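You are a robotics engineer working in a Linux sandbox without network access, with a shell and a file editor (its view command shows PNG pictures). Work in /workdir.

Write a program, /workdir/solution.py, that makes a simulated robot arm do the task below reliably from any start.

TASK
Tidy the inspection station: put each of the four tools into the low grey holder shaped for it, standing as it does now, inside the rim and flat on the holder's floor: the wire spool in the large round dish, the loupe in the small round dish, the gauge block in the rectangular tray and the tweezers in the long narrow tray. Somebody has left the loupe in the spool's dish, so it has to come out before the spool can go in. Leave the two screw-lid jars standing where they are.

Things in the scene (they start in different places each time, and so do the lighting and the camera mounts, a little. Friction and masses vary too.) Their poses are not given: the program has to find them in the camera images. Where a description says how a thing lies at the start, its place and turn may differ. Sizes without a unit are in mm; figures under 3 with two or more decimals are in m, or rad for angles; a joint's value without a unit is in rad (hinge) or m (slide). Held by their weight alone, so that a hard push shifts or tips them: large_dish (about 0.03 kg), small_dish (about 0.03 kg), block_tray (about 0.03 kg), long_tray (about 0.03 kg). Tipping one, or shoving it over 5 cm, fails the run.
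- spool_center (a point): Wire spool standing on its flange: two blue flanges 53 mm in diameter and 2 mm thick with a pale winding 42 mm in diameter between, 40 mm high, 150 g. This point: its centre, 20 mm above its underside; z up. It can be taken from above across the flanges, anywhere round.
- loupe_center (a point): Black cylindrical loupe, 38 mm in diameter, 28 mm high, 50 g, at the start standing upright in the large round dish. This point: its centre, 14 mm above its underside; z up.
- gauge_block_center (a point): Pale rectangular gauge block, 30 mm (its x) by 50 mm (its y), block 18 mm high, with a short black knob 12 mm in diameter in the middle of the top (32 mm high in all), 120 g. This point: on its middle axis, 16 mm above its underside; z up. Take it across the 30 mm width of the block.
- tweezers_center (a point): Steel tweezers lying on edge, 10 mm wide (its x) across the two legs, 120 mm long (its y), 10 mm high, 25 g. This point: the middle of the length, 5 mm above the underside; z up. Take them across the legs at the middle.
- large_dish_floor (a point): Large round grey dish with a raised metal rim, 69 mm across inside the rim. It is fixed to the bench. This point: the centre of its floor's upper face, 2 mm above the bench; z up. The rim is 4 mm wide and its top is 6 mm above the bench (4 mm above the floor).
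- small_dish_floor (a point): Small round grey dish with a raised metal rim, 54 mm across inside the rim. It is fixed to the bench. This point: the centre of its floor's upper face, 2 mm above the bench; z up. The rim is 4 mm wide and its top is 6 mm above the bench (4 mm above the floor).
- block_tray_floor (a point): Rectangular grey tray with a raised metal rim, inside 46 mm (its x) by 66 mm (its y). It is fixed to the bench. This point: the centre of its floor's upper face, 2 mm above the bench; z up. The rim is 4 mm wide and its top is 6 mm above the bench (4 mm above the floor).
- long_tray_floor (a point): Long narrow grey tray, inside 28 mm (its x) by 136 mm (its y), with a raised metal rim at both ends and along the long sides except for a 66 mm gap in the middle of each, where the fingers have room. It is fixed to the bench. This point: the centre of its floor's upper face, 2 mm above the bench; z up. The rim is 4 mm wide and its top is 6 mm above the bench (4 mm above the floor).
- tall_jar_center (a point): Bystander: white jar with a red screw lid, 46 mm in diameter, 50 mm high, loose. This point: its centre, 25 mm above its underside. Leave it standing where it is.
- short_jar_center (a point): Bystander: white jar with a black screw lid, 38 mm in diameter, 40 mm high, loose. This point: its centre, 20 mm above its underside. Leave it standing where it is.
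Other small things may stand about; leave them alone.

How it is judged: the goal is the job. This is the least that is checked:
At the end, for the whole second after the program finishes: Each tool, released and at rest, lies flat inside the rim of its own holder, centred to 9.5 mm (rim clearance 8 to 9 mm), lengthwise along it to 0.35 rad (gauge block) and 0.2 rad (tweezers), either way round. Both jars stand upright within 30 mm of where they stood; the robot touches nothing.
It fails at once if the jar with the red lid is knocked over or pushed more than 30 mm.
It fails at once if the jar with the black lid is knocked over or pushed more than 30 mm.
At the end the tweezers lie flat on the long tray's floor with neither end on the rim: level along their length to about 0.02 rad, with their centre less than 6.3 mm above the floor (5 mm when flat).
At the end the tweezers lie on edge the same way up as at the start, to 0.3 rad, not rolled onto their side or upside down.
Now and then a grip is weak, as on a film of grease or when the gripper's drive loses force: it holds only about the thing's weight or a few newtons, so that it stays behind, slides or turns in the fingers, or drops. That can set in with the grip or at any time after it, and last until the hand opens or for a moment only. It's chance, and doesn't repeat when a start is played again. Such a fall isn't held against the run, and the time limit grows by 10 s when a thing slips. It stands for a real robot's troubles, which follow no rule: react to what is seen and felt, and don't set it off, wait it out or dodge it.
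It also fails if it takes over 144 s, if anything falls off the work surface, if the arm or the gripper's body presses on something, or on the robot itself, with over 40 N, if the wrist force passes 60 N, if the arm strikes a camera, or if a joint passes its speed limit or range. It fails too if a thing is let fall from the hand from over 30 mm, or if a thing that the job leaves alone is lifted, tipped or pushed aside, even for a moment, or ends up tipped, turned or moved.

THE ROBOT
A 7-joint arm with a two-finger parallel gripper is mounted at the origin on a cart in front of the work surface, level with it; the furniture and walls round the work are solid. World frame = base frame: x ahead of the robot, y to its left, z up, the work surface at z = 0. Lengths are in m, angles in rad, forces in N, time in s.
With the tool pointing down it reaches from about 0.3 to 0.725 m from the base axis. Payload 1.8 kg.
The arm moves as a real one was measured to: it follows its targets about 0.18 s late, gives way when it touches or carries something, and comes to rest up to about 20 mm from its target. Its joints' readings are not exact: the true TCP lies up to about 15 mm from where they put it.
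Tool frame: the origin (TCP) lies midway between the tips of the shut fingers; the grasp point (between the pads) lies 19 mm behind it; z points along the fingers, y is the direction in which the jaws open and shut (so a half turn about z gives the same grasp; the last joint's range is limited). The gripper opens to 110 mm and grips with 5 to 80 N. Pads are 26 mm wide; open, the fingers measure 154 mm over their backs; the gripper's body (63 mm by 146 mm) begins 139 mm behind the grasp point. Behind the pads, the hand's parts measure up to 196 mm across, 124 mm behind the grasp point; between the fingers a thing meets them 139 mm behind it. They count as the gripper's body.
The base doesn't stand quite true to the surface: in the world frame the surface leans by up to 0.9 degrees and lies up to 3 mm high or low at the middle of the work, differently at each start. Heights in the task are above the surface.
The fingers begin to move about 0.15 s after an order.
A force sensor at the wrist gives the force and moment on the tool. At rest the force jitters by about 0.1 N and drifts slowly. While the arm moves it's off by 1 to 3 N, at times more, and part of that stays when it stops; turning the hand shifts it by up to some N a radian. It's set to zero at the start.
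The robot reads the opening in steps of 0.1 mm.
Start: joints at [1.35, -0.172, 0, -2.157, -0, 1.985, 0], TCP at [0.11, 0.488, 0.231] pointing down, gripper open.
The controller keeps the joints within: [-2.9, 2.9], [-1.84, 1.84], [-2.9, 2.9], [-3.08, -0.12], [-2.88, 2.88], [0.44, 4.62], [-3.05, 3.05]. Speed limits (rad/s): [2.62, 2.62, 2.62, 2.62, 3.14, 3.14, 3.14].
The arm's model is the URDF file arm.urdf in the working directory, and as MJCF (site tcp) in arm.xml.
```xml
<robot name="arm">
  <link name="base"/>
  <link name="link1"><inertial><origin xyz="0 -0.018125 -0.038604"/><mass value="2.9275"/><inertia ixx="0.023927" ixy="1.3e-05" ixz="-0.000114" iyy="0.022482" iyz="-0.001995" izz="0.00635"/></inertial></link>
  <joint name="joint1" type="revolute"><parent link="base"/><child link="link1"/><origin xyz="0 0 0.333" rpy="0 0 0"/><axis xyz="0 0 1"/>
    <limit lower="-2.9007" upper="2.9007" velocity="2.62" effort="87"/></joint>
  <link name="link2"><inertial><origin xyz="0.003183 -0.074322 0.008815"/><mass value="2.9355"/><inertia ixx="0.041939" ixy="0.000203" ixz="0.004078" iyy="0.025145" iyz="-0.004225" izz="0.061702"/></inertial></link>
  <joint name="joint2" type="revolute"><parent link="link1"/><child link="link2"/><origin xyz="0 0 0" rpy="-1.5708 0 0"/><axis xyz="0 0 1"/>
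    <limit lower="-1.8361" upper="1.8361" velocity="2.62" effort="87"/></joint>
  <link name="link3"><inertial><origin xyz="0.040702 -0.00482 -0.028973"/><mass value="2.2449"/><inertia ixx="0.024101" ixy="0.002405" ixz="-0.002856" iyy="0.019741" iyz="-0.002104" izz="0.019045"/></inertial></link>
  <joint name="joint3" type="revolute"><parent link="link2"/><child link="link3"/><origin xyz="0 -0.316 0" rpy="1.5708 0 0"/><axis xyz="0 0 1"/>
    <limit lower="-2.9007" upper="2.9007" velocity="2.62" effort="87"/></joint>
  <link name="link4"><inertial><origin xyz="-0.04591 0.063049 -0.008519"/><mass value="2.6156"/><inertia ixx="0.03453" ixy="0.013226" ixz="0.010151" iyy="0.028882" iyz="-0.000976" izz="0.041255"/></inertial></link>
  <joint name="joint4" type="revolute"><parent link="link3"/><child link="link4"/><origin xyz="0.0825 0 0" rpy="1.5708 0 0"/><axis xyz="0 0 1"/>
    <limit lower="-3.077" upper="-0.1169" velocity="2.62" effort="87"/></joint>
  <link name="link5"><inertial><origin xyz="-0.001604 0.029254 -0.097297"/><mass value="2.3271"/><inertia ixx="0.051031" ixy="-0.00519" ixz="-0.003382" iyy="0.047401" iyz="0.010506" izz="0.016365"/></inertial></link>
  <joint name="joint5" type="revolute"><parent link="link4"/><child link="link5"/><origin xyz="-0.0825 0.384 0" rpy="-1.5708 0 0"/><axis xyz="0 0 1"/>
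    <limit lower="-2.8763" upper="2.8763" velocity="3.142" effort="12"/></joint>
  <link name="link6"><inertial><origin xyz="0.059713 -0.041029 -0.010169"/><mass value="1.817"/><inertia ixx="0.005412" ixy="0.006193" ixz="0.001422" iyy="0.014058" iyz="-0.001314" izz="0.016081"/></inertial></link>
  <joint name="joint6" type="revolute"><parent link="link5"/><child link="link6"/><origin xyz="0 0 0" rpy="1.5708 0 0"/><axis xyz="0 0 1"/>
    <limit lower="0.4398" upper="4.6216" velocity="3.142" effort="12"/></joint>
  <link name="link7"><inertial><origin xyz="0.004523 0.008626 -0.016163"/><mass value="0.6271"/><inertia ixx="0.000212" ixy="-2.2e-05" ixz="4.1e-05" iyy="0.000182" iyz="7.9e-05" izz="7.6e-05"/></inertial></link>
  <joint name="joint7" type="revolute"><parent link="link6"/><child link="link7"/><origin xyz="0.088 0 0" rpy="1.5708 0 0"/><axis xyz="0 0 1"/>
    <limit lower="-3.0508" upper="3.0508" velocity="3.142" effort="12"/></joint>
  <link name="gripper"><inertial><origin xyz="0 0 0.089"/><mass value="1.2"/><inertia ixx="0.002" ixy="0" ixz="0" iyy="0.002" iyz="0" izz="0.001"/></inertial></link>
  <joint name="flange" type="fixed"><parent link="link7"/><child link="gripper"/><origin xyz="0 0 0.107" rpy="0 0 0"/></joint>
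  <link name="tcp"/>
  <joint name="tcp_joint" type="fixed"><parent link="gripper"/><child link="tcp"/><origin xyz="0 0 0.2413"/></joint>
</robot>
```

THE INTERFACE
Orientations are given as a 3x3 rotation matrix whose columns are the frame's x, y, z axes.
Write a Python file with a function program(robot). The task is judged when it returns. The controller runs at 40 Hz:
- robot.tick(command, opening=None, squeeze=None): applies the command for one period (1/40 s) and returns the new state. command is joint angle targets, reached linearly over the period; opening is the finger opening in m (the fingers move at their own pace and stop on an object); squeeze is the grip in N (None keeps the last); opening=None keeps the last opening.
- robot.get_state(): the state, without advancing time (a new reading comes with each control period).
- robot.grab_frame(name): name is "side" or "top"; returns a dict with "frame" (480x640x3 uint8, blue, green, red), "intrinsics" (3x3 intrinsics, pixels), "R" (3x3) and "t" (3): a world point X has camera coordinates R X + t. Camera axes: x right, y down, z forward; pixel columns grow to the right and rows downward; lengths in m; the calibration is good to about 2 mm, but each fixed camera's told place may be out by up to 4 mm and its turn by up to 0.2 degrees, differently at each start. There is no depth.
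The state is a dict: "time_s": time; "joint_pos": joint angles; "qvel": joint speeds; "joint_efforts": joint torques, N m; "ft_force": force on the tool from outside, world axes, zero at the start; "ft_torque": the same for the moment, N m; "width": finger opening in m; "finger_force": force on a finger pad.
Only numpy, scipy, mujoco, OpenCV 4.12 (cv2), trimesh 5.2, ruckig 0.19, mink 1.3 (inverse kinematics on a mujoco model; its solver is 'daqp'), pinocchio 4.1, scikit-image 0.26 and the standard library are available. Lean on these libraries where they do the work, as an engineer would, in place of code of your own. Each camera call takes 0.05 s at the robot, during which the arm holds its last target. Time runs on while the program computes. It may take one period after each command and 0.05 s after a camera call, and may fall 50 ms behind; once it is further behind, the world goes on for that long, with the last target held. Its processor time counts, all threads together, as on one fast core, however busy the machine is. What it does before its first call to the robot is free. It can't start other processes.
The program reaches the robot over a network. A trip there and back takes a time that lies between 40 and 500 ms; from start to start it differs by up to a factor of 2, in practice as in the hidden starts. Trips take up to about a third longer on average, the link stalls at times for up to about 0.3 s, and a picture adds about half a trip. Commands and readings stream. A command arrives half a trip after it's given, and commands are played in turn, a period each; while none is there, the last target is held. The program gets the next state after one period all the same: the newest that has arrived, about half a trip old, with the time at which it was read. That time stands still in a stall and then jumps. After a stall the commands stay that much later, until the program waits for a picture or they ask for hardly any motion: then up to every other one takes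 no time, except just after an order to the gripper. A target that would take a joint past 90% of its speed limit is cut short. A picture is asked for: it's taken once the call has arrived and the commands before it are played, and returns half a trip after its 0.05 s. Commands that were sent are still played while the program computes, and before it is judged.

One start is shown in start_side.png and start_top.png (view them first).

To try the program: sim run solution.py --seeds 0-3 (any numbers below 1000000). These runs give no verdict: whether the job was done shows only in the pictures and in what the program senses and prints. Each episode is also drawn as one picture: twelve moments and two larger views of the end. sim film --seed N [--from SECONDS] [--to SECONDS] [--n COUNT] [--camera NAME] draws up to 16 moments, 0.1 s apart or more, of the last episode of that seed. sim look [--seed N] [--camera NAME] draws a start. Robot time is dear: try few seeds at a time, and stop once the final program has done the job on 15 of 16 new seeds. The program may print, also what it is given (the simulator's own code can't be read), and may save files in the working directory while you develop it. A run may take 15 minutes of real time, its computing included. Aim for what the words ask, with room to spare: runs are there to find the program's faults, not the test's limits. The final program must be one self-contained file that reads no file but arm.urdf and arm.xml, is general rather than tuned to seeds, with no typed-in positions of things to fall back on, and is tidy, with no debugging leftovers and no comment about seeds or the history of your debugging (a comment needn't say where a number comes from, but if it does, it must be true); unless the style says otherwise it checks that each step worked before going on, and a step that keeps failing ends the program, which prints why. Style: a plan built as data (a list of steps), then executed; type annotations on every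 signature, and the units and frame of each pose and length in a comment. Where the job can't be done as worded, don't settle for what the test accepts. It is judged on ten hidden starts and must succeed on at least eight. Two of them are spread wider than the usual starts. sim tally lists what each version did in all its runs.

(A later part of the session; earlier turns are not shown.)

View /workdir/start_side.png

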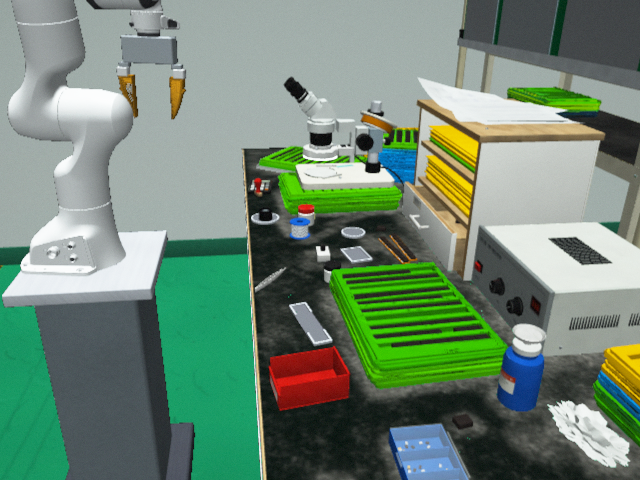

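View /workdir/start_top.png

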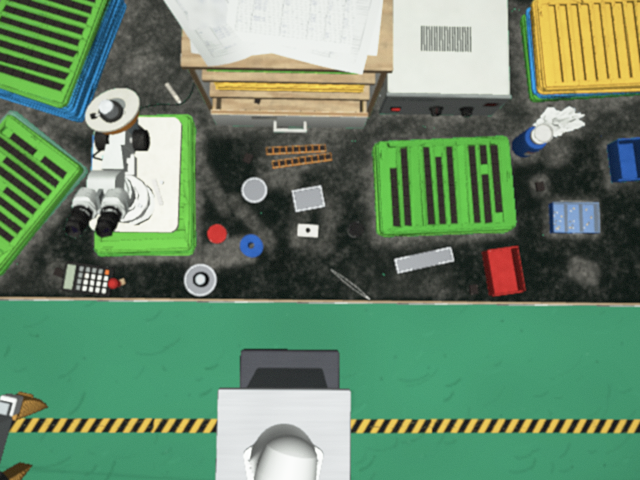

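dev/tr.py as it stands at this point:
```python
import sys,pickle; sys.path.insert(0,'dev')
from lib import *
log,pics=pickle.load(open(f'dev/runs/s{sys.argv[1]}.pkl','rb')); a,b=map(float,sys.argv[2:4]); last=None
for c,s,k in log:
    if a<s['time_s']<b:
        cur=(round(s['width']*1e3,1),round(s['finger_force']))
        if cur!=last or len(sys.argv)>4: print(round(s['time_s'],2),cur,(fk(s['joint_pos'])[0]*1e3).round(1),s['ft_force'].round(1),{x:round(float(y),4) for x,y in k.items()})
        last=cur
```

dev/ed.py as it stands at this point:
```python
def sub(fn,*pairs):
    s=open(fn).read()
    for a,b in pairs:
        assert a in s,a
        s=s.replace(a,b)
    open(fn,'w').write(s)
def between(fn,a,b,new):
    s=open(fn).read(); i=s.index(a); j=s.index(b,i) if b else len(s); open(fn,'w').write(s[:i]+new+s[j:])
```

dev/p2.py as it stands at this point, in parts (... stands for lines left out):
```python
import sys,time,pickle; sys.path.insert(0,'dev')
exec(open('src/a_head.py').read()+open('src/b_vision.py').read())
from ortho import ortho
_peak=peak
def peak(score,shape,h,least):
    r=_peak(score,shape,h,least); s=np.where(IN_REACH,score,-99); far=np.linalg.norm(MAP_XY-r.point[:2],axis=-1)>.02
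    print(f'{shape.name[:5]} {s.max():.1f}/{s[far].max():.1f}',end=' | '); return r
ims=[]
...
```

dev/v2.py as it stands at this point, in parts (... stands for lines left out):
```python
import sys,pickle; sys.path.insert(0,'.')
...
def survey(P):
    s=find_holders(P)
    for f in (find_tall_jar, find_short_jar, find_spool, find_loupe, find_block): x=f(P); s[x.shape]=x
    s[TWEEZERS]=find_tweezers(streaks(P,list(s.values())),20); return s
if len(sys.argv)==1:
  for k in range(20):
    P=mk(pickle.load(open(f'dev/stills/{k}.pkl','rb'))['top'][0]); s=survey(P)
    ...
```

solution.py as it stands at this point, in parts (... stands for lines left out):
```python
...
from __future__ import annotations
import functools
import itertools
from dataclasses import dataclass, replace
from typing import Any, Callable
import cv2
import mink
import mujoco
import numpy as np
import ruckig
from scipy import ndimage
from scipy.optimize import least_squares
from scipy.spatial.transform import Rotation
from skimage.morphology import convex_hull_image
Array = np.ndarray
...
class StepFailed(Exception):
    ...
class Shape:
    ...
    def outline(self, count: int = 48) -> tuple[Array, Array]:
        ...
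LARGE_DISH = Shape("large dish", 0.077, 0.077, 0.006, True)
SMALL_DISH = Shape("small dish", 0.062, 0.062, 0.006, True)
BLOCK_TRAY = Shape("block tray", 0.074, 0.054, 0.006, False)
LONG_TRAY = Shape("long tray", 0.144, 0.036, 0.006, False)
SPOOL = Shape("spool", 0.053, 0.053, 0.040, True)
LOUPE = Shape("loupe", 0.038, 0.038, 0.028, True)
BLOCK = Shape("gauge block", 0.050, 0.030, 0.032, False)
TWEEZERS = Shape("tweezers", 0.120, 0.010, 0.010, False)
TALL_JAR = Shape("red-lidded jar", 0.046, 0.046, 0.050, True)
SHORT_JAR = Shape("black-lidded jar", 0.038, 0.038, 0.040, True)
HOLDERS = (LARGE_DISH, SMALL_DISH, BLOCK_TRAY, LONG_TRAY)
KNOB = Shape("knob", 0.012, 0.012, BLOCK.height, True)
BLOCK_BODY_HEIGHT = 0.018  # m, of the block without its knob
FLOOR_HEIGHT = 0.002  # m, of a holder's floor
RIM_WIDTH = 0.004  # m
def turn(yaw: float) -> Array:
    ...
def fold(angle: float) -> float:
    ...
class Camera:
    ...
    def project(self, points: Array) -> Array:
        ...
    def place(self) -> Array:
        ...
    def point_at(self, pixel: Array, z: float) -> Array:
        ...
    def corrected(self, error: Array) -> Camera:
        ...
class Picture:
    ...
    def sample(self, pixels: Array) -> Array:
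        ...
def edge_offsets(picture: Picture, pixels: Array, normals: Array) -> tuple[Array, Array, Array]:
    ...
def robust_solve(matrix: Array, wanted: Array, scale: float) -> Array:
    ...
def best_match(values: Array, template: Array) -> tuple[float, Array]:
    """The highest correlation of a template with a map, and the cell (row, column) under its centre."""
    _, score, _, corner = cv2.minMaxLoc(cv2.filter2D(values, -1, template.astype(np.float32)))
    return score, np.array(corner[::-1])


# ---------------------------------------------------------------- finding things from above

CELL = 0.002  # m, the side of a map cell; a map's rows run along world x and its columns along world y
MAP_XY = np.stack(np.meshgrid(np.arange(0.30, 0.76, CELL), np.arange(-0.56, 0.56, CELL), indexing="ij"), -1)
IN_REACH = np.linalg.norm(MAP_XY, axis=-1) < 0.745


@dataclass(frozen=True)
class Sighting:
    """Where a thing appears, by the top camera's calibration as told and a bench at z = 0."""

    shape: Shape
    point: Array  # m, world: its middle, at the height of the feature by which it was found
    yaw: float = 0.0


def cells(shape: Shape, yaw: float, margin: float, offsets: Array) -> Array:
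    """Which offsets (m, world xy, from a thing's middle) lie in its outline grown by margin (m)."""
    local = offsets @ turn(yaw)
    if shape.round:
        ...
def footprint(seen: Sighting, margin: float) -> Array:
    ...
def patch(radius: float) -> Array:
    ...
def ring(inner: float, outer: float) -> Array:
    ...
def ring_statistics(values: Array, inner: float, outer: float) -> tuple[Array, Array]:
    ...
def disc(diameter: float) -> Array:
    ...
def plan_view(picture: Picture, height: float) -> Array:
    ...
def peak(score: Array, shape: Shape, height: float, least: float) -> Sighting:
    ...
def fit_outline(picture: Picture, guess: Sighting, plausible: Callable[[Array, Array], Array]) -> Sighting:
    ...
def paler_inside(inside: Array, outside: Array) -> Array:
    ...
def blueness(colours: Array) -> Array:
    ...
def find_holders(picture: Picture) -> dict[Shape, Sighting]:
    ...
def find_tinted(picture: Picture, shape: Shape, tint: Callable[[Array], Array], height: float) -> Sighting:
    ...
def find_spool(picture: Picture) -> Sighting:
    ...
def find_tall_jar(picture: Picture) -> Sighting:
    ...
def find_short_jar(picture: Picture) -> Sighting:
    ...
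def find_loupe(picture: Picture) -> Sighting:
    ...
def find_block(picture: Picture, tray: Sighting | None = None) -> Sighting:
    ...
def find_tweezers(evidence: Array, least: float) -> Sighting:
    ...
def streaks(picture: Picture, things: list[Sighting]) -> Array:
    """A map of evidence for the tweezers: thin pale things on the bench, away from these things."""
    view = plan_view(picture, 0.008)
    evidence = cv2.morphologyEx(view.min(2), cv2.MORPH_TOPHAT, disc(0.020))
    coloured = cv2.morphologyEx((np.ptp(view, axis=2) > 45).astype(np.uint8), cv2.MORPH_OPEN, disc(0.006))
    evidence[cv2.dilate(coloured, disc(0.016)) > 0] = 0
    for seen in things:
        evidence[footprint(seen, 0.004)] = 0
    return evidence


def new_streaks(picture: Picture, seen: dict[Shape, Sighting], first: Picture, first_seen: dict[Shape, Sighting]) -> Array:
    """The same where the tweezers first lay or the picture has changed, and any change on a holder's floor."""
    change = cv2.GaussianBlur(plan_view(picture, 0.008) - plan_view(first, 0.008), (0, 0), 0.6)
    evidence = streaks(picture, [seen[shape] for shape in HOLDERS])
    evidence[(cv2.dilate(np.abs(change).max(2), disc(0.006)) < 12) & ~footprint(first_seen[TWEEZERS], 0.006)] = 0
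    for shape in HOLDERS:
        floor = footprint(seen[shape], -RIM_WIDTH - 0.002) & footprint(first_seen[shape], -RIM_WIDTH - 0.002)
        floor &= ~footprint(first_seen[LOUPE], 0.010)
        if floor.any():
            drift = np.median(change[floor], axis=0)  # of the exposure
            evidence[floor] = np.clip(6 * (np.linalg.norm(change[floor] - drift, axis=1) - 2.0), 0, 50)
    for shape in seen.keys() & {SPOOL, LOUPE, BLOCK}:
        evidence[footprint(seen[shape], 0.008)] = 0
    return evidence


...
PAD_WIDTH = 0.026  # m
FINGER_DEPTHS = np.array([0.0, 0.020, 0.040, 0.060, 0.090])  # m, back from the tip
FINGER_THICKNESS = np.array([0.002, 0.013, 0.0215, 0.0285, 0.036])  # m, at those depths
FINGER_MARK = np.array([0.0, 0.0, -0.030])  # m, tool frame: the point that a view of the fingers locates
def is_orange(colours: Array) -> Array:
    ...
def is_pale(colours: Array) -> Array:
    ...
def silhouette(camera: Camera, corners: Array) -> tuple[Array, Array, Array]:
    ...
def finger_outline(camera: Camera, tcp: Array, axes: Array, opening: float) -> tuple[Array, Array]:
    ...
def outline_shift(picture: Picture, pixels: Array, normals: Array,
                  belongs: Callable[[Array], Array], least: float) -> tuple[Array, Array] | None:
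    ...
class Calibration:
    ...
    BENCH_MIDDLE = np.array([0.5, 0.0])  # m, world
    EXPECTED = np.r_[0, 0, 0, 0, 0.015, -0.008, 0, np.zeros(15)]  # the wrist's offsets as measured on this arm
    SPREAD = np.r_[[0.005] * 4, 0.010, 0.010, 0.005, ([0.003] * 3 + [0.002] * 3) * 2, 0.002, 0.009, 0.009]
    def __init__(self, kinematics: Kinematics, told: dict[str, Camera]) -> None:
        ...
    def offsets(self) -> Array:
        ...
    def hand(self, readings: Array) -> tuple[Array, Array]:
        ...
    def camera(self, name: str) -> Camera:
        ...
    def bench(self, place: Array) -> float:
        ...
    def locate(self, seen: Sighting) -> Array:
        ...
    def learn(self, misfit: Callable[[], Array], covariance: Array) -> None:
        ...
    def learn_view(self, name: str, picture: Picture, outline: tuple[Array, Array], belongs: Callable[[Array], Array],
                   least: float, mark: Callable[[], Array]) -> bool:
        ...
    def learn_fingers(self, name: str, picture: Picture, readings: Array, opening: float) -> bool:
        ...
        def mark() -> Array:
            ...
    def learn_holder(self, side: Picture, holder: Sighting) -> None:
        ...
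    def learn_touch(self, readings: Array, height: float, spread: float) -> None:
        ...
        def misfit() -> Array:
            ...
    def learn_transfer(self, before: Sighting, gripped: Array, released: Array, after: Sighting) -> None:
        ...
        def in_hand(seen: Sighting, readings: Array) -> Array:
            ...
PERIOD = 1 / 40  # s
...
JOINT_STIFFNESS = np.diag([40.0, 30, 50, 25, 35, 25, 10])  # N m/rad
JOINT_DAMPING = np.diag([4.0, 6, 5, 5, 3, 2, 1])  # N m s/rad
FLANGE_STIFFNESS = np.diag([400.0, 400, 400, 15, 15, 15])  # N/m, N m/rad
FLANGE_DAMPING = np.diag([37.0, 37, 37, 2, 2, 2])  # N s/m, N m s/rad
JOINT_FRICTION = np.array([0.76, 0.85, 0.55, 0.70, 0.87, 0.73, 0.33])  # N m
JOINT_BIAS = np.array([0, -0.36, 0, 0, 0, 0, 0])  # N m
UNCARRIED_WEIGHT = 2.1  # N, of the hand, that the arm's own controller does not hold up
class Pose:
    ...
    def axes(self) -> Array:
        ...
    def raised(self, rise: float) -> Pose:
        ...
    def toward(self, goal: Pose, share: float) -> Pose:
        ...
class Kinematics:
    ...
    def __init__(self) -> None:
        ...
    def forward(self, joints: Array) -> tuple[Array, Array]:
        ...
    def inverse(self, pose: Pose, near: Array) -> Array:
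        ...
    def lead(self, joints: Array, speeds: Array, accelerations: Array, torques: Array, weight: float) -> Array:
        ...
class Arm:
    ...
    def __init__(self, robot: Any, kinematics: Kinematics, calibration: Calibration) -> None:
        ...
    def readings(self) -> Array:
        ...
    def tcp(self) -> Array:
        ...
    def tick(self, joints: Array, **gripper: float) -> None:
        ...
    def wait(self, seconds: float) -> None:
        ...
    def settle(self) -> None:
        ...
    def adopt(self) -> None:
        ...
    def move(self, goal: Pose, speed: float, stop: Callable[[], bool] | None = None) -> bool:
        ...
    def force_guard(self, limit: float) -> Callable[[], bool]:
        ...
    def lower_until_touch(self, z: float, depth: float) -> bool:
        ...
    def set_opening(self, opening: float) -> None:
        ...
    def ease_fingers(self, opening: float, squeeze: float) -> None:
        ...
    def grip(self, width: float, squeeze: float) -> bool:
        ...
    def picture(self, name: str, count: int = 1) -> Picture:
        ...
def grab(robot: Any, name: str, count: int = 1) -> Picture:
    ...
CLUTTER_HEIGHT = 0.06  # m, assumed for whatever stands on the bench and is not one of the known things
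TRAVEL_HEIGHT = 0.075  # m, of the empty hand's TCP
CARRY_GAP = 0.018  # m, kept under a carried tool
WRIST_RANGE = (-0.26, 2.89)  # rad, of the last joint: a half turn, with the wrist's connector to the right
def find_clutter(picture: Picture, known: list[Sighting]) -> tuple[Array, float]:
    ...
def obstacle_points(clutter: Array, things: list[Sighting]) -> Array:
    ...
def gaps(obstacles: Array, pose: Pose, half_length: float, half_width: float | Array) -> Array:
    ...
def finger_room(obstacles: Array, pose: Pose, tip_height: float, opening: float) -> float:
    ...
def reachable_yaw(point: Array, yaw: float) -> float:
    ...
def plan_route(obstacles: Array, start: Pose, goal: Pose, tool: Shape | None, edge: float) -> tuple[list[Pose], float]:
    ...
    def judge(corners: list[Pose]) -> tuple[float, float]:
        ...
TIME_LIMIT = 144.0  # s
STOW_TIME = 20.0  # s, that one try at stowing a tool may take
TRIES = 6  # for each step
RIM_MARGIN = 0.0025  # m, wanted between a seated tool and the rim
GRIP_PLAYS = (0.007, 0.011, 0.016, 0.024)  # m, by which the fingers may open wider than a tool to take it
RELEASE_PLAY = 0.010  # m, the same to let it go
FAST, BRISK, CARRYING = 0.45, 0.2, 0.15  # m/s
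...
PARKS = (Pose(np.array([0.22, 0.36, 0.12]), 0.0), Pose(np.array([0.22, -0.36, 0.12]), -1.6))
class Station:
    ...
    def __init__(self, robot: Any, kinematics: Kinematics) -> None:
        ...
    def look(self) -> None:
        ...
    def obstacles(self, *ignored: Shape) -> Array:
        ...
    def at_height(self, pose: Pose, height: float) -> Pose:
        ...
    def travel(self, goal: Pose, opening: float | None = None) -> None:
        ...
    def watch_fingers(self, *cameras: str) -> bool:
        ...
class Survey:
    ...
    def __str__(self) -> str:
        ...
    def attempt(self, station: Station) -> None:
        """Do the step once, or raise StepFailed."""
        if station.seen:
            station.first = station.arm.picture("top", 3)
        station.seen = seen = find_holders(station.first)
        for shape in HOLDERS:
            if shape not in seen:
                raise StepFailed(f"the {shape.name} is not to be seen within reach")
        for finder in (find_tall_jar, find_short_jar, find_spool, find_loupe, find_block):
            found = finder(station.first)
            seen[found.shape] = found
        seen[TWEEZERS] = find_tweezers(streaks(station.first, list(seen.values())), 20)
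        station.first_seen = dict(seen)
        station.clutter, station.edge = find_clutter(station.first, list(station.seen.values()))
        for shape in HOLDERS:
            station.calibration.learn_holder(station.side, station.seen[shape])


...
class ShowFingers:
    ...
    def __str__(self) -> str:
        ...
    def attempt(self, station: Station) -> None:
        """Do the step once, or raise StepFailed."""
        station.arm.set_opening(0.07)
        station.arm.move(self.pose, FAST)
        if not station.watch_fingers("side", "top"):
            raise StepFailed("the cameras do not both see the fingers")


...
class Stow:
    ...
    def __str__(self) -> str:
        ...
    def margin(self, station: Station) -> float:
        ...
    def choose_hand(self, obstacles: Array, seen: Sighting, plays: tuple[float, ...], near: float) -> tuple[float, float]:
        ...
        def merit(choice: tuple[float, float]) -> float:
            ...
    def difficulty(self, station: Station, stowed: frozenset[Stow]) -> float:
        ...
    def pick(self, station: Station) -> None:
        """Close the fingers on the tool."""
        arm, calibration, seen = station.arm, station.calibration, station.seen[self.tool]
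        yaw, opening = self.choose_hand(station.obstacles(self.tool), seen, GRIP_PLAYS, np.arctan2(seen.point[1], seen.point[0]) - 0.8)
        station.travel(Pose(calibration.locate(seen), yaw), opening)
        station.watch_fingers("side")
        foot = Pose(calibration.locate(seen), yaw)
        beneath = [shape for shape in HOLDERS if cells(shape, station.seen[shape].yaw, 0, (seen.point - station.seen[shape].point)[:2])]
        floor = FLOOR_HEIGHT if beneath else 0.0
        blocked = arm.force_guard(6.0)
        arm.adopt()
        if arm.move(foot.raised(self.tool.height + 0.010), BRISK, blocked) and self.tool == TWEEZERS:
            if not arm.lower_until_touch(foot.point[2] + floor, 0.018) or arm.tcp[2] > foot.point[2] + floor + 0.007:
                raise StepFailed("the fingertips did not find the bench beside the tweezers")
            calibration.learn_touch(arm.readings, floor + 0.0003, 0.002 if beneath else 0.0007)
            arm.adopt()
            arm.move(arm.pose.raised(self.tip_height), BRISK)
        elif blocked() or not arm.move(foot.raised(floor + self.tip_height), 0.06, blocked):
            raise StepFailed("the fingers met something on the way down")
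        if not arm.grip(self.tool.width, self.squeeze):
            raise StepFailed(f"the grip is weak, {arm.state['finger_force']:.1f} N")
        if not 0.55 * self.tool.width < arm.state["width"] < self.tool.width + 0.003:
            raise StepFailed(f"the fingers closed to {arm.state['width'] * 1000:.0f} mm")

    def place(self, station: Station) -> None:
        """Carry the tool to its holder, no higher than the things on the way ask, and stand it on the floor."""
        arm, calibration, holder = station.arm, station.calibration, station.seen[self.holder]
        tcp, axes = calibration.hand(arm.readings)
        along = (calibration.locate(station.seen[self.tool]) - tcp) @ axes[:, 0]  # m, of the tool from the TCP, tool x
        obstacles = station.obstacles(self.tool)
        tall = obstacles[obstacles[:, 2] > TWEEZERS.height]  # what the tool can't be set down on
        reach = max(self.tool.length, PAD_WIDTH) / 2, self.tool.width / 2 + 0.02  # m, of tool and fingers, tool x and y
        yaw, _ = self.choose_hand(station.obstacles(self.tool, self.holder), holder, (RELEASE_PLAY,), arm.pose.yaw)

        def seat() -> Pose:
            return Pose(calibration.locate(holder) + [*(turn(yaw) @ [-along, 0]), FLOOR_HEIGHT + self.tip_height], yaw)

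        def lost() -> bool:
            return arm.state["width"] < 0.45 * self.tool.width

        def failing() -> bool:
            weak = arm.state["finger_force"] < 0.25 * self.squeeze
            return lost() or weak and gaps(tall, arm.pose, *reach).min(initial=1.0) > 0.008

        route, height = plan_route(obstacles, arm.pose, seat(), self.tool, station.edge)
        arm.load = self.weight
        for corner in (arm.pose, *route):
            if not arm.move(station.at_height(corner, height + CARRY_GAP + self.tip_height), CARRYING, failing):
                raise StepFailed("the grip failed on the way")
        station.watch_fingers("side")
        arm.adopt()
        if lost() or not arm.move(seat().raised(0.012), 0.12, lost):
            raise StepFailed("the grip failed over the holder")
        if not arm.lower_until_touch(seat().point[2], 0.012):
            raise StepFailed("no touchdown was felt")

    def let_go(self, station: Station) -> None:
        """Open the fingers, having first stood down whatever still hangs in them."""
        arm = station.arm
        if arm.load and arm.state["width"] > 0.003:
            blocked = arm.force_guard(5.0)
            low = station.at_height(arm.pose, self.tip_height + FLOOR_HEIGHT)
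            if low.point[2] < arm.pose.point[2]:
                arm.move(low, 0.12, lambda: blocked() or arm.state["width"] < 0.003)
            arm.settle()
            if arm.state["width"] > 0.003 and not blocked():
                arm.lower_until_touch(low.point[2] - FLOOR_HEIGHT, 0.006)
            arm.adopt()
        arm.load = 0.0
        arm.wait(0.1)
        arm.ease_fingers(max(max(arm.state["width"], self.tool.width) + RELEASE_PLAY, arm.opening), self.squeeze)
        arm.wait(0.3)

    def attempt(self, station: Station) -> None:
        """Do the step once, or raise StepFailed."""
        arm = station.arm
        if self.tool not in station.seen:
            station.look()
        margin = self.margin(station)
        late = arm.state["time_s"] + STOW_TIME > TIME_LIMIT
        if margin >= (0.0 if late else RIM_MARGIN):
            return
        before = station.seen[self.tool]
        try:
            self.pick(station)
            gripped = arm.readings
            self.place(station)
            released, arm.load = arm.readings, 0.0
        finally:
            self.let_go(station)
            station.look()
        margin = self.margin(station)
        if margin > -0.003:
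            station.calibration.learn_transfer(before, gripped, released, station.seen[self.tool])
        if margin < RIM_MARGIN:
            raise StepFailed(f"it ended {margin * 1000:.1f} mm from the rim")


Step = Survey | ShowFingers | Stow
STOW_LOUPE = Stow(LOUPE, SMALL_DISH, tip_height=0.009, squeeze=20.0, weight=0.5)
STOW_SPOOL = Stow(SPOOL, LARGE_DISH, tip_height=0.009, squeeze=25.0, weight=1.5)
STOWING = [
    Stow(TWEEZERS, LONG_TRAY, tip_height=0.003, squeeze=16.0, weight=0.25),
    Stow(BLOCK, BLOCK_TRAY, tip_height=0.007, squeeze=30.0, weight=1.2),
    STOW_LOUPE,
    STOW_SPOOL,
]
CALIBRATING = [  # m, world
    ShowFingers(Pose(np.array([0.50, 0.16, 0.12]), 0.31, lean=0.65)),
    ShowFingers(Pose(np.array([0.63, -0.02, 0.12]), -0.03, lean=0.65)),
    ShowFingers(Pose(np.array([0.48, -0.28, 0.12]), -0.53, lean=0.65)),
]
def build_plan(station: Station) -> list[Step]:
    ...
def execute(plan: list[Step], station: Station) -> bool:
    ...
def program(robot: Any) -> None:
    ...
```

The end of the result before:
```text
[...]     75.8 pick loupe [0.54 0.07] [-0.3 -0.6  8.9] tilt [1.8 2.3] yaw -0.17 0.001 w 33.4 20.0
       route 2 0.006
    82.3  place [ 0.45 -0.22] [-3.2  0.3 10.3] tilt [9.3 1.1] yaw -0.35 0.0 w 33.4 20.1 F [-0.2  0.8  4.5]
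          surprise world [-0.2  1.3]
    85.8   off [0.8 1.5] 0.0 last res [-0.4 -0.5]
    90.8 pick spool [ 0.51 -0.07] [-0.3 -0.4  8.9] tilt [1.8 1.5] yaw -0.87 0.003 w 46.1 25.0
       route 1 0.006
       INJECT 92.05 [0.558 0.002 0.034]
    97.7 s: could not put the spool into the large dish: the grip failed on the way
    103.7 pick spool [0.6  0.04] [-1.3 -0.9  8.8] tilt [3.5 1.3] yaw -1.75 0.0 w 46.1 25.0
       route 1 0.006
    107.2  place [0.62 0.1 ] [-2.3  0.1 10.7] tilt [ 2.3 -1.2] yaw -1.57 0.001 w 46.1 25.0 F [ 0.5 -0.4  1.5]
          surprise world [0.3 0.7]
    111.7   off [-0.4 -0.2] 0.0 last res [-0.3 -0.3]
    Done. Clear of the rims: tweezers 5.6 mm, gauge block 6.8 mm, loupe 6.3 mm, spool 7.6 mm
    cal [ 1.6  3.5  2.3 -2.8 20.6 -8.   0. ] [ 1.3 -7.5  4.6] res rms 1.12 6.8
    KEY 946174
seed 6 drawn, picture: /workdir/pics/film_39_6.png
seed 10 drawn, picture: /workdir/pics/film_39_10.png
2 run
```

```bash
cd /workdir; cat > dev/v4.py <<'E'
import sys,pickle; sys.path.insert(0,'.')
from solution import *
mk=lambda f:Picture(f['frame'].astype('f4'),Camera(f['intrinsics'],f['R'],f['t']))
def survey(P):
    s=find_holders(P)
    for f in (find_tall_jar, find_short_jar, find_spool, find_loupe, find_block): x=f(P); s[x.shape]=x
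    s[TWEEZERS]=find_tweezers(streaks(P,list(s.values())),20); return s
rows=[]
for arg in sys.argv[1:]:
  k,a,b=map(int,arg.split(':'))
  log,pics=pickle.load(open(f'dev/runs/s{k}.pkl','rb')); T=[(mk(f),s['time_s']) for n,f,s in pics if n=='top']; av=lambda L:Picture(np.mean([p[0].image for p in L],0),L[0][0].camera)
  first=av(T[:3]); F=survey(first)
  for i in range(6,len(T),2):
    if not a<T[i][1]<b: continue
    P=av(T[i:i+2]); s=F|find_holders(P)
    for f in (find_spool, find_loupe, find_block): x=f(P); s[x.shape]=x
    ev=new_streaks(P,s,first,F); t=find_tweezers(ev,0); h=s[LONG_TRAY]; print(T[i][1],((h.point-F[LONG_TRAY].point)*1e3).round(1),round(fold(h.yaw-F[LONG_TRAY].yaw),3),((t.point-h.point)[:2]@turn(h.yaw)*1e3).round(1),round(fold(t.yaw-h.yaw),3))
    u,v=np.meshgrid(np.arange(-.12,.12,.0005),np.arange(-.05,.05,.0005)); W=np.dstack([u,v])@turn(h.yaw).T+h.point[:2]
    im=P.sample(P.camera.project(np.dstack([W,0*u+.008]))); e=ndimage.map_coordinates(ev,np.moveaxis((W-MAP_XY[0,0])/CELL,-1,0),order=1)
    ims=[im.clip(0,255).astype('u1'),np.dstack([e*4]*3).clip(0,255).astype('u1')]
    for p in (TWEEZERS.outline(12)[0]@turn(t.yaw).T+t.point[:2]-h.point[:2])@turn(h.yaw):
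        for m in ims: cv2.circle(m,tuple(((p+[.12,.05])/.0005).astype(int)),2,(255,0,255),-1)
    rows.append(np.hstack(ims))
if len(rows)%2: rows.append(rows[0]*0)
cv2.imwrite('/tmp/a.png',np.vstack([np.hstack(rows[i:i+2]) for i in range(0,len(rows),2)]))
E
python dev/v4.py 6:65:140 10:15:40; python dev/tr.py 6 66.9 69.5 1 | awk 'NR%3==0'
```

View /tmp/a.png

```text
71.825 [  3.5 -21.    0. ] -0.021 [ 7.6 28.2] 0.414
84.5833 [  4.7 -21.    0. ] -0.02 [-28.1   1.4] -0.039
96.85 [  5.1 -21.2   0. ] -0.017 [13.5 -0.1] 0.044
109.1917 [  5.5 -21.4   0. ] -0.021 [14.2  1. ] 0.05
121.675 [  6.  -21.3   0. ] -0.021 [-33.    0.1] 0.022
133.7833 [  3.3 -22.1   0. ] -0.019 [13.2  0.2] 0.069
20.975 [-0.   0.2  0. ] -0.0 [-73.3  -2.5] 0.784
34.5083 [0.7 0.6 0. ] 0.017 [-1.1 -3. ] 0.008
66.95 (7.5, 16) [ 470.  -191.6   33.8] [-0.1 -2.6  0. ] {}
67.03 (7.5, 16) [ 473.2 -186.6   33.7] [ 0.2 -3.3  0.1] {}
67.12 (7.5, 16) [ 479.2 -177.5   33.7] [ 0.1 -1.6 -0.1] {}
67.19 (7.5, 16) [ 485.2 -168.4   33.7] [ 0.1 -2.1  0.2] {}
67.26 (7.5, 16) [ 490.9 -159.8   33.7] [ 0.1 -2.1 -0.2] {}
67.33 (7.5, 16) [ 497.3 -150.3   33.7] [-0.2 -1.9  0.5] {'opening': 0.0}
67.41 (7.5, 16) [ 503.4 -140.9   33.7] [ 0.1 -2.3  0.3] {}
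67.49 (7.5, 16) [ 510.2 -130.6   33.6] [ 0.2 -1.5 -0.6] {}
67.56 (17.9, 0) [ 515.4 -122.7   33.6] [ 0.2 -1.  -0.8] {}
67.62 (21.9, 0) [ 519.5 -116.5   33.7] [-0.3 -1.1 -0.8] {}
67.72 (20.2, 0) [ 524.6 -108.5   33.8] [ 0.7 -0.9 -0.3] {}
67.78 (5.9, 0) [ 526.4 -105.5   33.8] [ 0.2 -1.3  0. ] {}
67.83 (2.1, 0) [ 527.1 -104.4   33.8] [ 0.  -1.4  0.3] {}
67.94 (0.4, 0) [ 527.2 -103.9   33.1] [-0.6 -2.1  1.4] {}
68.0 (0.4, 0) [ 527.1 -103.9   30.7] [-0.4 -2.2  2.1] {}
68.08 (0.4, 0) [ 527.  -103.9   24.6] [-0.1 -1.5  0.8] {}
68.17 (0.4, 0) [ 526.7 -103.8   15.8] [-0.6 -1.8 -0.6] {}
68.24 (0.4, 0) [ 524.9 -103.5   11.5] [-0.6 -2.  -0.9] {}
68.32 (0.4, 0) [ 524.8 -103.5   11.2] [-0.3 -1.8  0.1] {}
68.39 (0.4, 0) [ 525.3 -103.6   11.6] [-0.4 -1.7  0.3] {}
68.46 (0.4, 0) [ 525.6 -103.7   11.9] [-0.5 -1.8  0.1] {'opening': 0.0017, 'squeeze': 16.0}
68.51 (0.4, 0) [ 525.7 -103.6   11.9] [-0.5 -1.9 -0. ] {'opening': 0.0053, 'squeeze': 16.0}
68.51 (0.4, 0) [ 525.7 -103.6   11.9] [-0.5 -1.9 -0. ] {'opening': 0.009, 'squeeze': 16.0}
68.51 (0.4, 0) [ 525.7 -103.6   11.9] [-0.5 -1.9 -0. ] {'opening': 0.0127, 'squeeze': 16.0}
68.77 (1.2, 0) [ 525.8 -103.7   12. ] [-0.6 -2.  -0.1] {'opening': 0.0163, 'squeeze': 16.0}
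68.84 (1.5, 0) [ 525.7 -103.7   12. ] [-0.6 -2.  -0.1] {'opening': 0.02, 'squeeze': 16.0}
68.89 (1.6, 0) [ 525.7 -103.6   11.9] [-0.6 -1.8  0. ] {}
68.99 (3.3, 0) [ 525.7 -103.7   11.9] [-0.7 -1.9 -0.1] {}
69.07 (6.6, 0) [ 525.7 -103.7   11.9] [-0.4 -1.8 -0.2] {}
69.14 (10.2, 0) [ 525.7 -103.7   11.9] [-0.6 -1.7 -0. ] {}
69.22 (13.9, 0) [ 525.7 -103.7   12. ] [-0.5 -1.8  0.1] {}
69.26 (15.8, 0) [ 525.7 -103.6   11.9] [-0.6 -2.  -0. ] {}
69.36 (19.4, 0) [ 525.7 -103.6   11.9] [-0.5 -2.   0. ] {}
69.43 (19.9, 0) [ 525.7 -103.6   11.9] [-0.5 -1.9 -0. ] {}
```

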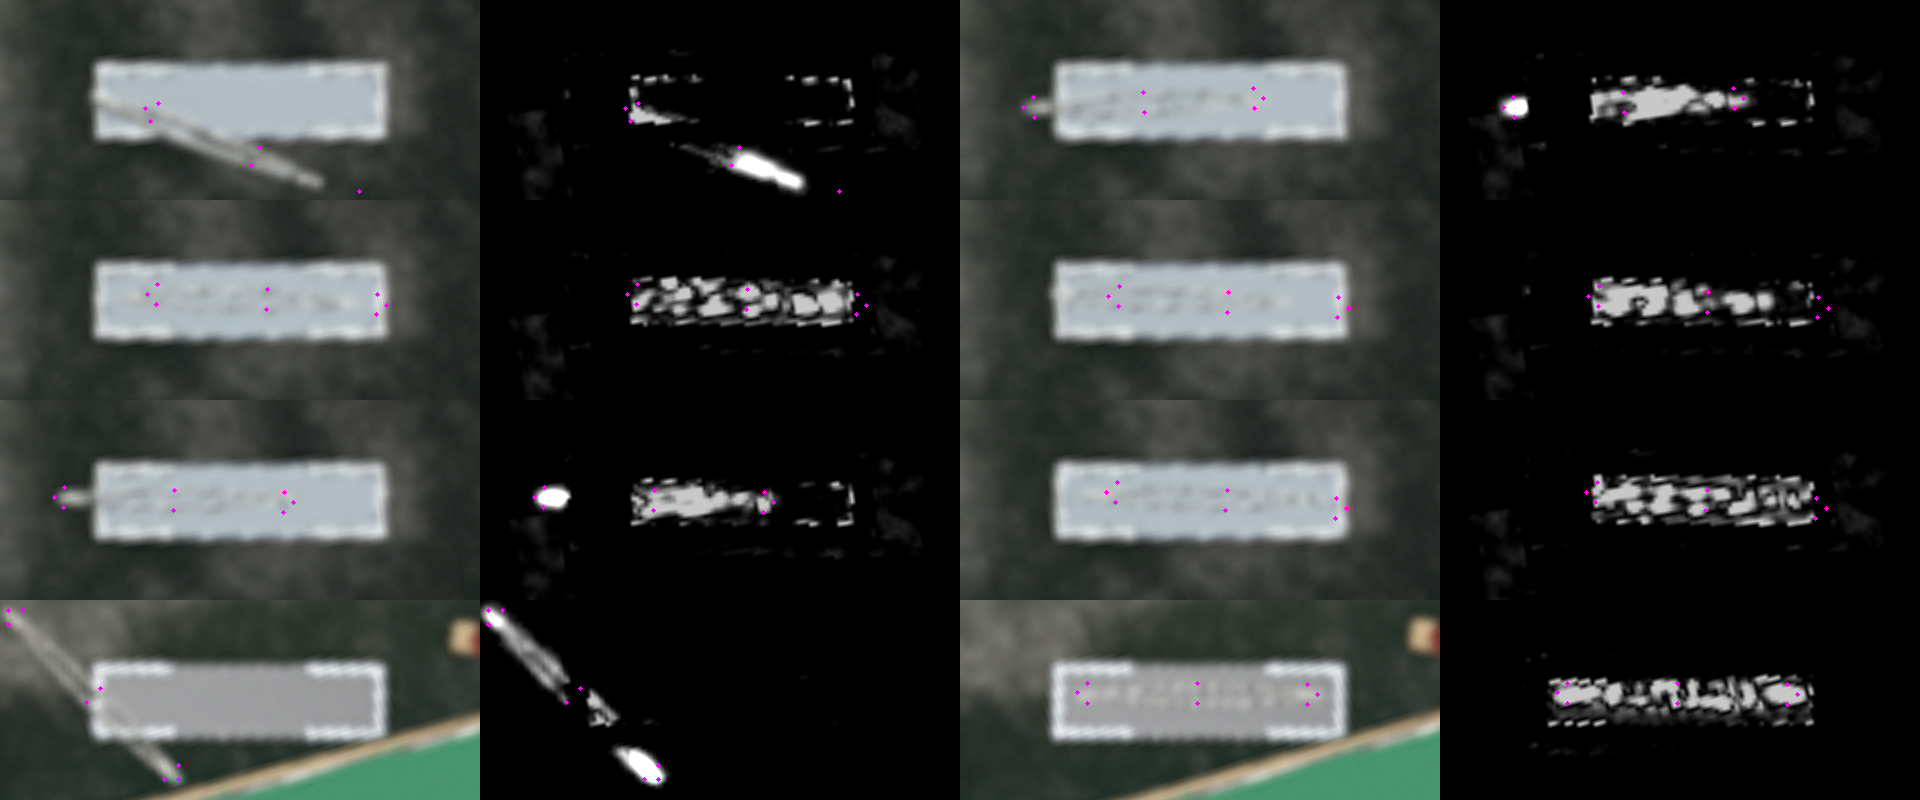

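```bash
cd /workdir; python - <<'E'
import sys; sys.path.insert(0,'dev')
from ed import *
V='src/b_vision.py'
between(V,'def new_streaks(',None,'''def change_on_holder(picture: Picture, holder: Sighting, first: Picture, at_first: Sighting) -> Array:
    """A map of how much (grey levels) a holder looks other than at first, beyond noise and what its moving explains."""
    twist = fold(holder.yaw - at_first.yaw)
    places = (MAP_XY - holder.point[:2]) @ turn(twist) + at_first.point[:2]  # m, world: each cell's place at first
    where = ((places - MAP_XY[0, 0]) / CELL).astype(np.float32)
    before = cv2.remap(plan_view(first, 0.008), where[..., 1], where[..., 0], cv2.INTER_LINEAR)
    change = cv2.GaussianBlur(plan_view(picture, 0.008) - before, (0, 0), 0.6)
    drift = np.median(change[footprint(holder, -RIM_WIDTH)], axis=0)  # of the exposure
    moved = np.linalg.norm((holder.point - at_first.point)[:2]) + abs(twist) * holder.shape.length / 2  # m
    edges = cv2.morphologyEx(before.mean(2), cv2.MORPH_GRADIENT, np.ones((5, 5), np.uint8))
    return np.linalg.norm(change - drift, axis=2) - 2.0 - np.interp(moved, [0.0003, 0.001], [0.05, 0.35]) * edges


def new_streaks(picture: Picture, seen: dict[Shape, Sighting], first: Picture, first_seen: dict[Shape, Sighting]) -> Array:
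    """Streaks where the tweezers first lay or the picture has changed, and any change on a holder."""
    change = np.abs(plan_view(picture, 0.008) - plan_view(first, 0.008)).max(2)
    evidence = streaks(picture, [seen[shape] for shape in HOLDERS])
    evidence[(cv2.dilate(change, disc(0.006)) < 15) & ~footprint(first_seen[TWEEZERS], 0.006)] = 0
    for shape in HOLDERS:
        covered = footprint(seen[shape], 0.004) & ~footprint(first_seen[LOUPE], 0.010)
        evidence[covered] = np.clip(6 * change_on_holder(picture, seen[shape], first, first_seen[shape])[covered], 0, 50)
    for shape in seen.keys() & {SPOOL, LOUPE, BLOCK}:
        evidence[footprint(seen[shape], 0.010)] = 0
    return evidence

''')
J='src/f_job.py'
between(J,'        if arm.load and arm.state["width"] > 0.003:','        arm.load = 0.0\n        arm.wait(0.1)','''        if arm.load:
            arm.settle()
            if arm.state["width"] > 0.003:
                arm.lower_until_touch(station.at_height(arm.pose, self.tip_height).point[2], 0.006)
''')
sub(J,("        tall = obstacles[obstacles[:, 2] > TWEEZERS.height]  # what the tool can't be set down on\n",""),
('''            weak = arm.state["finger_force"] < 0.25 * self.squeeze
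            return lost() or weak and gaps(tall, arm.pose, *reach).min(initial=1.0) > 0.008''','''            """Whether the tool is gone, or is held weakly over a free place where it can be set down."""
            weak = arm.state["finger_force"] < 0.25 * self.squeeze
            return lost() or (weak and gaps(obstacles, arm.pose, *reach).min() > 0.008)'''))
E
cat src/[a-f]_*.py > solution.py; python dev/v2.py 3 5 11 15 | grep -v '^ 0'; OLD=1 python dev/v2.py 0 1 2 4| grep -v '^ 0'; echo; python dev/v4.py 6:65:140 10:15:40
```

View /tmp/a.png

```text

seed 3: B0.68 25.0 [4]B0.68 30.9 [4]B0.68 31.0 [4]B0.68 30.8 [4]B0.52 30.9 
false:10.6 [[-0.4, 0.4], [0.2, -1.6], [-1.8, 1.5], [0.5, 0.5]]
seed 5: B0.67 32.8 [4]B0.46 35.4 [4]B0.46 22.5 [4]B0.46 22.7 [4]B0.46 22.4 
false:11.5 [[-0.2, 3.6], [-0.7, -0.2], [0.0, -0.1], [2.4, 1.8]]
seed 11: B0.71 29.9 [4]B0.71 33.3 [4]B0.57 33.5 [4]B0.57 33.6 [4]B0.57 33.4 
false:16.2 [[1.4, 2.1], [-0.7, 0.1], [-0.6, 0.3], [-0.2, -0.5]]
seed 15: B0.70 25.8 [4]B0.70 29.7 [4]B0.27 29.4 [4]B0.22 29.5 [4]B0.25 29.5 [4]B0.24 29.6 [4]B0.26 29.4 [4]B0.29 29.4 
false:3.1 [[-0.4, 0.6], [0.5, 1.2], [39.4, 144.4], [-84.9, -55.6]]

seed 0: B0.68 32.3 [4]B0.47 33.9 [4]B0.47 33.3 [4]B0.48 33.1 [4]B0.47 33.3 [4]B0.47 32.8 
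false:11.0 [[0.7, -1.0], [-0.3, -0.5], [13.8, 152.2], [-209.5, -35.8]]
seed 1: B0.69 30.1 [4]B0.69 33.7 [4]B0.58 33.9 [4]B0.58 33.8 [4]B0.57 33.9 [4]B0.58 33.9 [4]B0.57 33.7 [4]B0.58 34.1 
false:15.6 [[1.1, 1.4], [-0.5, 0.2], [-1.4, 1.8], [-94.6, 192.2]]
seed 2: B0.67 29.6 [4]B0.67 32.0 [4]B0.67 33.0 [4]B0.67 26.5 [4]B0.67 26.3 [4]B0.67 26.4 [4]B0.67 26.4 [4]B0.67 26.2 [4]B0.67 26.1 
false:9.2 [[1.0, -1.9], [23.0, -272.5], [0.5, 1.3], [-103.3, -57.5]]
seed 4: B0.67 30.0 [4]B0.67 33.4 [4]B0.67 33.6 [4]B0.59 33.8 [4]B0.58 28.2 
false:15.2 [[0.8, -0.4], [1.4, 0.8], [-1.2, 1.7], [1.3, -0.7]]

71.825 [  3.5 -21.    0. ] -0.021 [-14.   20.6] 0.355
84.5833 [  4.7 -21.    0. ] -0.02 [-28.    1.6] -0.044
96.85 [  5.1 -21.2   0. ] -0.017 [1.1 0.3] 0.02
109.1917 [  5.5 -21.4   0. ] -0.021 [-12.1  -0.2] 0.027
121.675 [  6.  -21.3   0. ] -0.021 [-33.    0.2] 0.017
133.7833 [  3.3 -22.1   0. ] -0.019 [ 0.7 -0.6] 0.036
20.975 [-0.   0.2  0. ] -0.0 [-73.5  -2.2] 0.787
34.5083 [0.7 0.6 0. ] 0.017 [-0.5 -2.5] 0.015
```

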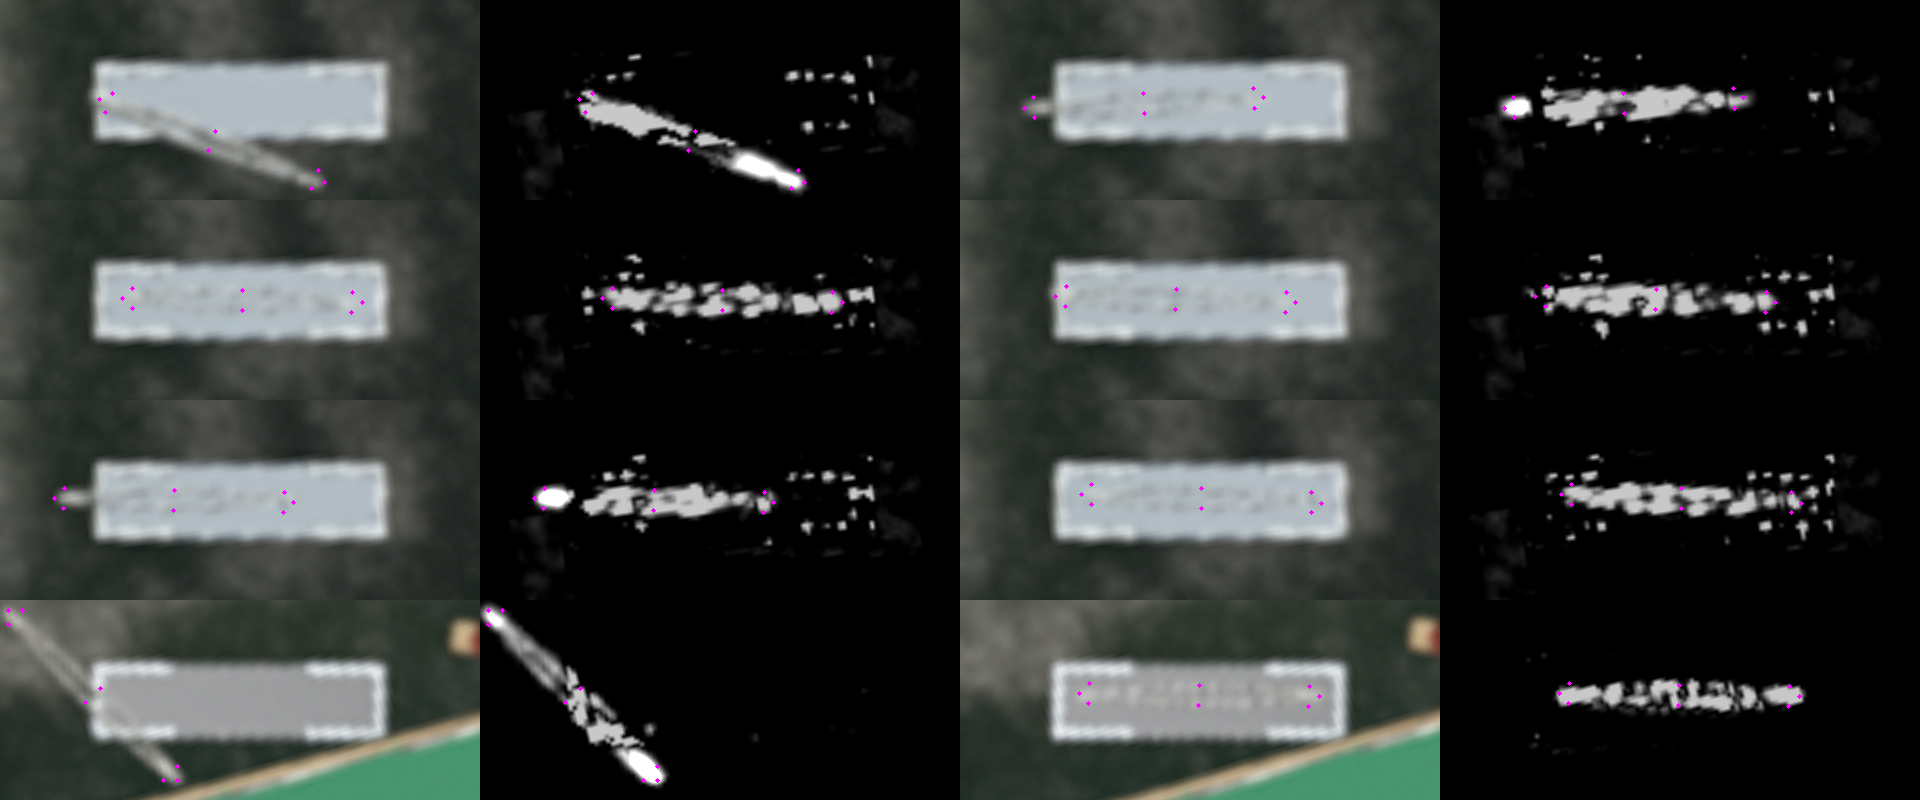

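```bash
cd /workdir; python - <<'E'
import sys; sys.path.insert(0,'dev')
from ed import *
V='src/b_vision.py'
sub(V,('''    for shape in HOLDERS:
        covered =''','''    others = [seen[shape] for shape in (SPOOL, LOUPE, BLOCK) if shape in seen]
    for shape in HOLDERS:
        if any(seen[shape].covers(other.point) for other in others):
            continue
        covered ='''),('''    for shape in seen.keys() & {SPOOL, LOUPE, BLOCK}:
        evidence[footprint(seen[shape], 0.010)] = 0''','''    for other in others:
        evidence[footprint(other, 0.010)] = 0'''),("any change on a holder.","any change on a vacant holder."),
('''    yaw: float = 0.0

''','''    yaw: float = 0.0

    def covers(self, point: Array) -> bool:
        """Whether a point (m, world) lies within the thing's outline."""
        return bool(cells(self.shape, self.yaw, 0, (point - self.point)[:2]))

'''),
('''    for seen in things:
        evidence[footprint(seen, 0.004)] = 0
''','''    for seen in things:
        evidence[footprint(seen, 0.004)] = 0
    busy = cv2.filter2D(evidence, -1, ring(0, 0.020)) > 50  # a pattern, not a single streak
    evidence[cv2.dilate(busy.astype(np.uint8), disc(0.030)) > 0] = 0
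'''))
J='src/f_job.py'
sub(J,("beneath = [shape for shape in HOLDERS if cells(shape, station.seen[shape].yaw, 0, (seen.point - station.seen[shape].point)[:2])]","on_holder = any(station.seen[shape].covers(seen.point) for shape in HOLDERS)"),("if beneath","if on_holder"),
("SMALL_DISH, tip_height=0.009","SMALL_DISH, tip_height=0.012"),("LARGE_DISH, tip_height=0.009","LARGE_DISH, tip_height=0.022"),
("        station.arm.set_opening(0.07)\n        station.arm.move(self.pose, FAST)\n        if not station.watch_fingers(\"side\", \"top\"):\n",
"        arm = station.arm\n        again = np.allclose(arm.pose.point[:2], self.pose.point[:2])\n        arm.set_opening(0.07)\n        arm.move(arm.pose.raised(0.015) if again else self.pose, FAST)  # a new try has a new background\n        if not station.watch_fingers(\"side\", \"top\"):\n"),
("list(seen.values())), 20)","list(seen.values())), 16)"))
E
cat src/[a-f]_*.py > solution.py; python dev/v2.py; python dev/v2.py 3 5 11 15 | grep -o 'false:[0-9.]*'; OLD=1 python dev/v2.py 0 1 2 4|  grep -o 'false:[0-9.]*'
cat > dev/p4.py <<'E'
import sys,pickle; sys.path.insert(0,'.')
import solution as S; from solution import *
_p=S.peak
def peak(score,shape,h,least):
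    r=_p(score,shape,h,least); s=np.where(IN_REACH,score,-99); far=np.linalg.norm(MAP_XY-r.point[:2],axis=-1)>.025; i=np.where(far,s,-99).argmax()
    print(f'{shape.name[:5]} {s.max():.1f}/{s[far].max():.1f}',MAP_XY.reshape(-1,2)[i].round(2) if shape==SHORT_JAR else '',end=' | '); return r
S.peak=peak
for k in range(20):
    d=pickle.load(open(f'dev/stills/{k}.pkl','rb'))['top']; f=d[0]; P=Picture(np.mean([x['frame'] for x in d],0,dtype='f4'),Camera(f['intrinsics'],f['R'],f['t']))
    for fn in (find_short_jar,find_spool,find_tall_jar,find_loupe,find_block): fn(P)
    print()
for k in (6,10):
    log,pics=pickle.load(open(f'dev/runs/s{k}.pkl','rb'))
    for f in [f for n,f,s in pics if n=='top'][6::2]:
        P=Picture(f['frame'].astype('f4'),Camera(f['intrinsics'],f['R'],f['t'])); find_loupe(P)
    print()
E
python dev/p4.py
```

```text
B0.68 32.3 18.0 | B0.69 30.1 18.8 | B0.67 29.6 18.0 | B0.68 25.0 18.0 | B0.67 30.0 18.0 | B0.66 32.6 17.9 | B0.67 29.7 17.5 | B0.68 29.2 18.0 | B0.69 30.1 17.7 | B0.67 27.6 17.8 | B0.67 25.0 18.0 | B0.71 29.7 18.2 | B0.67 31.6 18.1 | B0.67 32.9 17.2 | B0.68 30.2 18.4 | B0.70 25.5 16.9 | B0.68 31.3 18.2 | B0.66 32.7 17.7 | B0.67 29.1 18.2 | B0.67 31.3 17.6 | false:5.1
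false:6.1
false:4.5
false:3.1
false:4.1
false:4.8
false:2.9
false:3.4
black 5.9/0.7 [ 0.4  -0.45] | spool 111.3/30.3  | red-l 138.7/51.2  | loupe 109.9/58.4  | gauge 154.8/50.1  | 
black 6.4/1.1 [0.53 0.51] | spool 116.4/30.4  | red-l 148.5/58.7  | loupe 113.8/46.7  | gauge 164.1/52.4  | 
black 6.3/0.8 [0.54 0.51] | spool 111.2/32.7  | red-l 141.3/51.4  | loupe 111.2/45.4  | gauge 154.5/53.9  | 
black 6.3/0.8 [0.55 0.49] | spool 117.0/32.2  | red-l 143.2/56.8  | loupe 121.3/44.2  | gauge 162.5/54.6  | 
black 5.8/0.4 [ 0.39 -0.45] | spool 107.2/32.5  | red-l 134.6/54.3  | loupe 118.6/32.7  | gauge 155.7/54.9  | 
black 6.1/0.1 [0.71 0.1 ] | spool 108.2/33.6  | red-l 133.2/51.5  | loupe 127.8/49.2  | gauge 156.9/57.6  | 
black 3.7/0.8 [ 0.4  -0.45] | spool 100.4/30.3  | red-l 122.4/49.0  | loupe 109.2/30.5  | gauge 138.4/50.8  | 
black 5.6/0.5 [0.71 0.1 ] | spool 107.3/32.2  | red-l 135.2/54.9  | loupe 119.9/61.6  | gauge 143.4/51.0  | 
black 5.0/0.7 [0.54 0.5 ] | spool 109.5/32.9  | red-l 133.3/50.3  | loupe 112.2/42.5  | gauge 152.1/51.8  | 
black 6.0/0.9 [0.55 0.51] | spool 105.8/32.9  | red-l 134.6/51.6  | loupe 123.8/31.4  | gauge 154.0/55.7  | 
black 5.2/1.6 [0.54 0.51] | spool 110.3/27.3  | red-l 127.5/53.0  | loupe 112.3/50.5  | gauge 138.8/55.9  | 
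black 6.3/0.8 [ 0.39 -0.45] | spool 111.8/33.3  | red-l 139.7/49.0  | loupe 113.0/30.2  | gauge 159.1/52.5  | 
black 5.5/0.5 [0.71 0.1 ] | spool 106.2/30.9  | red-l 134.7/52.0  | loupe 117.1/37.9  | gauge 149.3/54.3  | 
black 4.6/1.0 [0.54 0.45] | spool 104.5/29.9  | red-l 123.2/53.0  | loupe 107.5/29.9  | gauge 144.3/50.1  | 
black 7.3/0.7 [0.53 0.52] | spool 120.0/30.9  | red-l 148.9/57.9  | loupe 109.5/34.1  | gauge 157.6/54.4  | 
black 4.0/1.5 [0.54 0.45] | spool 99.0/28.8  | red-l 120.9/51.1  | loupe 120.3/26.9  | gauge 149.9/51.3  | 
black 6.2/1.3 [0.53 0.5 ] | spool 107.4/32.8  | red-l 134.8/52.4  | loupe 117.5/42.6  | gauge 151.4/50.1  | 
black 4.5/0.7 [0.53 0.51] | spool 103.9/30.6  | red-l 118.9/50.6  | loupe 115.1/51.7  | gauge 146.7/49.8  | 
black 6.4/1.1 [0.54 0.51] | spool 115.3/29.8  | red-l 144.6/58.3  | loupe 121.6/33.9  | gauge 158.1/53.9  | 
black 6.0/1.7 [0.54 0.51] | spool 105.6/28.8  | red-l 124.6/53.4  | loupe 112.2/29.7  | gauge 160.6/47.5  | 
loupe 87.8/29.8  | loupe 108.4/30.1  | loupe 108.6/29.6  | loupe 108.7/30.3  | loupe 109.0/30.2  | loupe 109.0/29.7  | loupe 108.5/29.9  | loupe 108.4/30.0  | loupe 109.0/30.1  | loupe 108.8/29.8  | 
loupe 111.1/49.8  | loupe 111.1/49.9  | loupe 112.2/50.4  | loupe 112.0/50.5  | loupe 94.5/49.9  | loupe 111.4/50.0  | loupe 110.8/49.9  | loupe 111.0/49.9  |
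```

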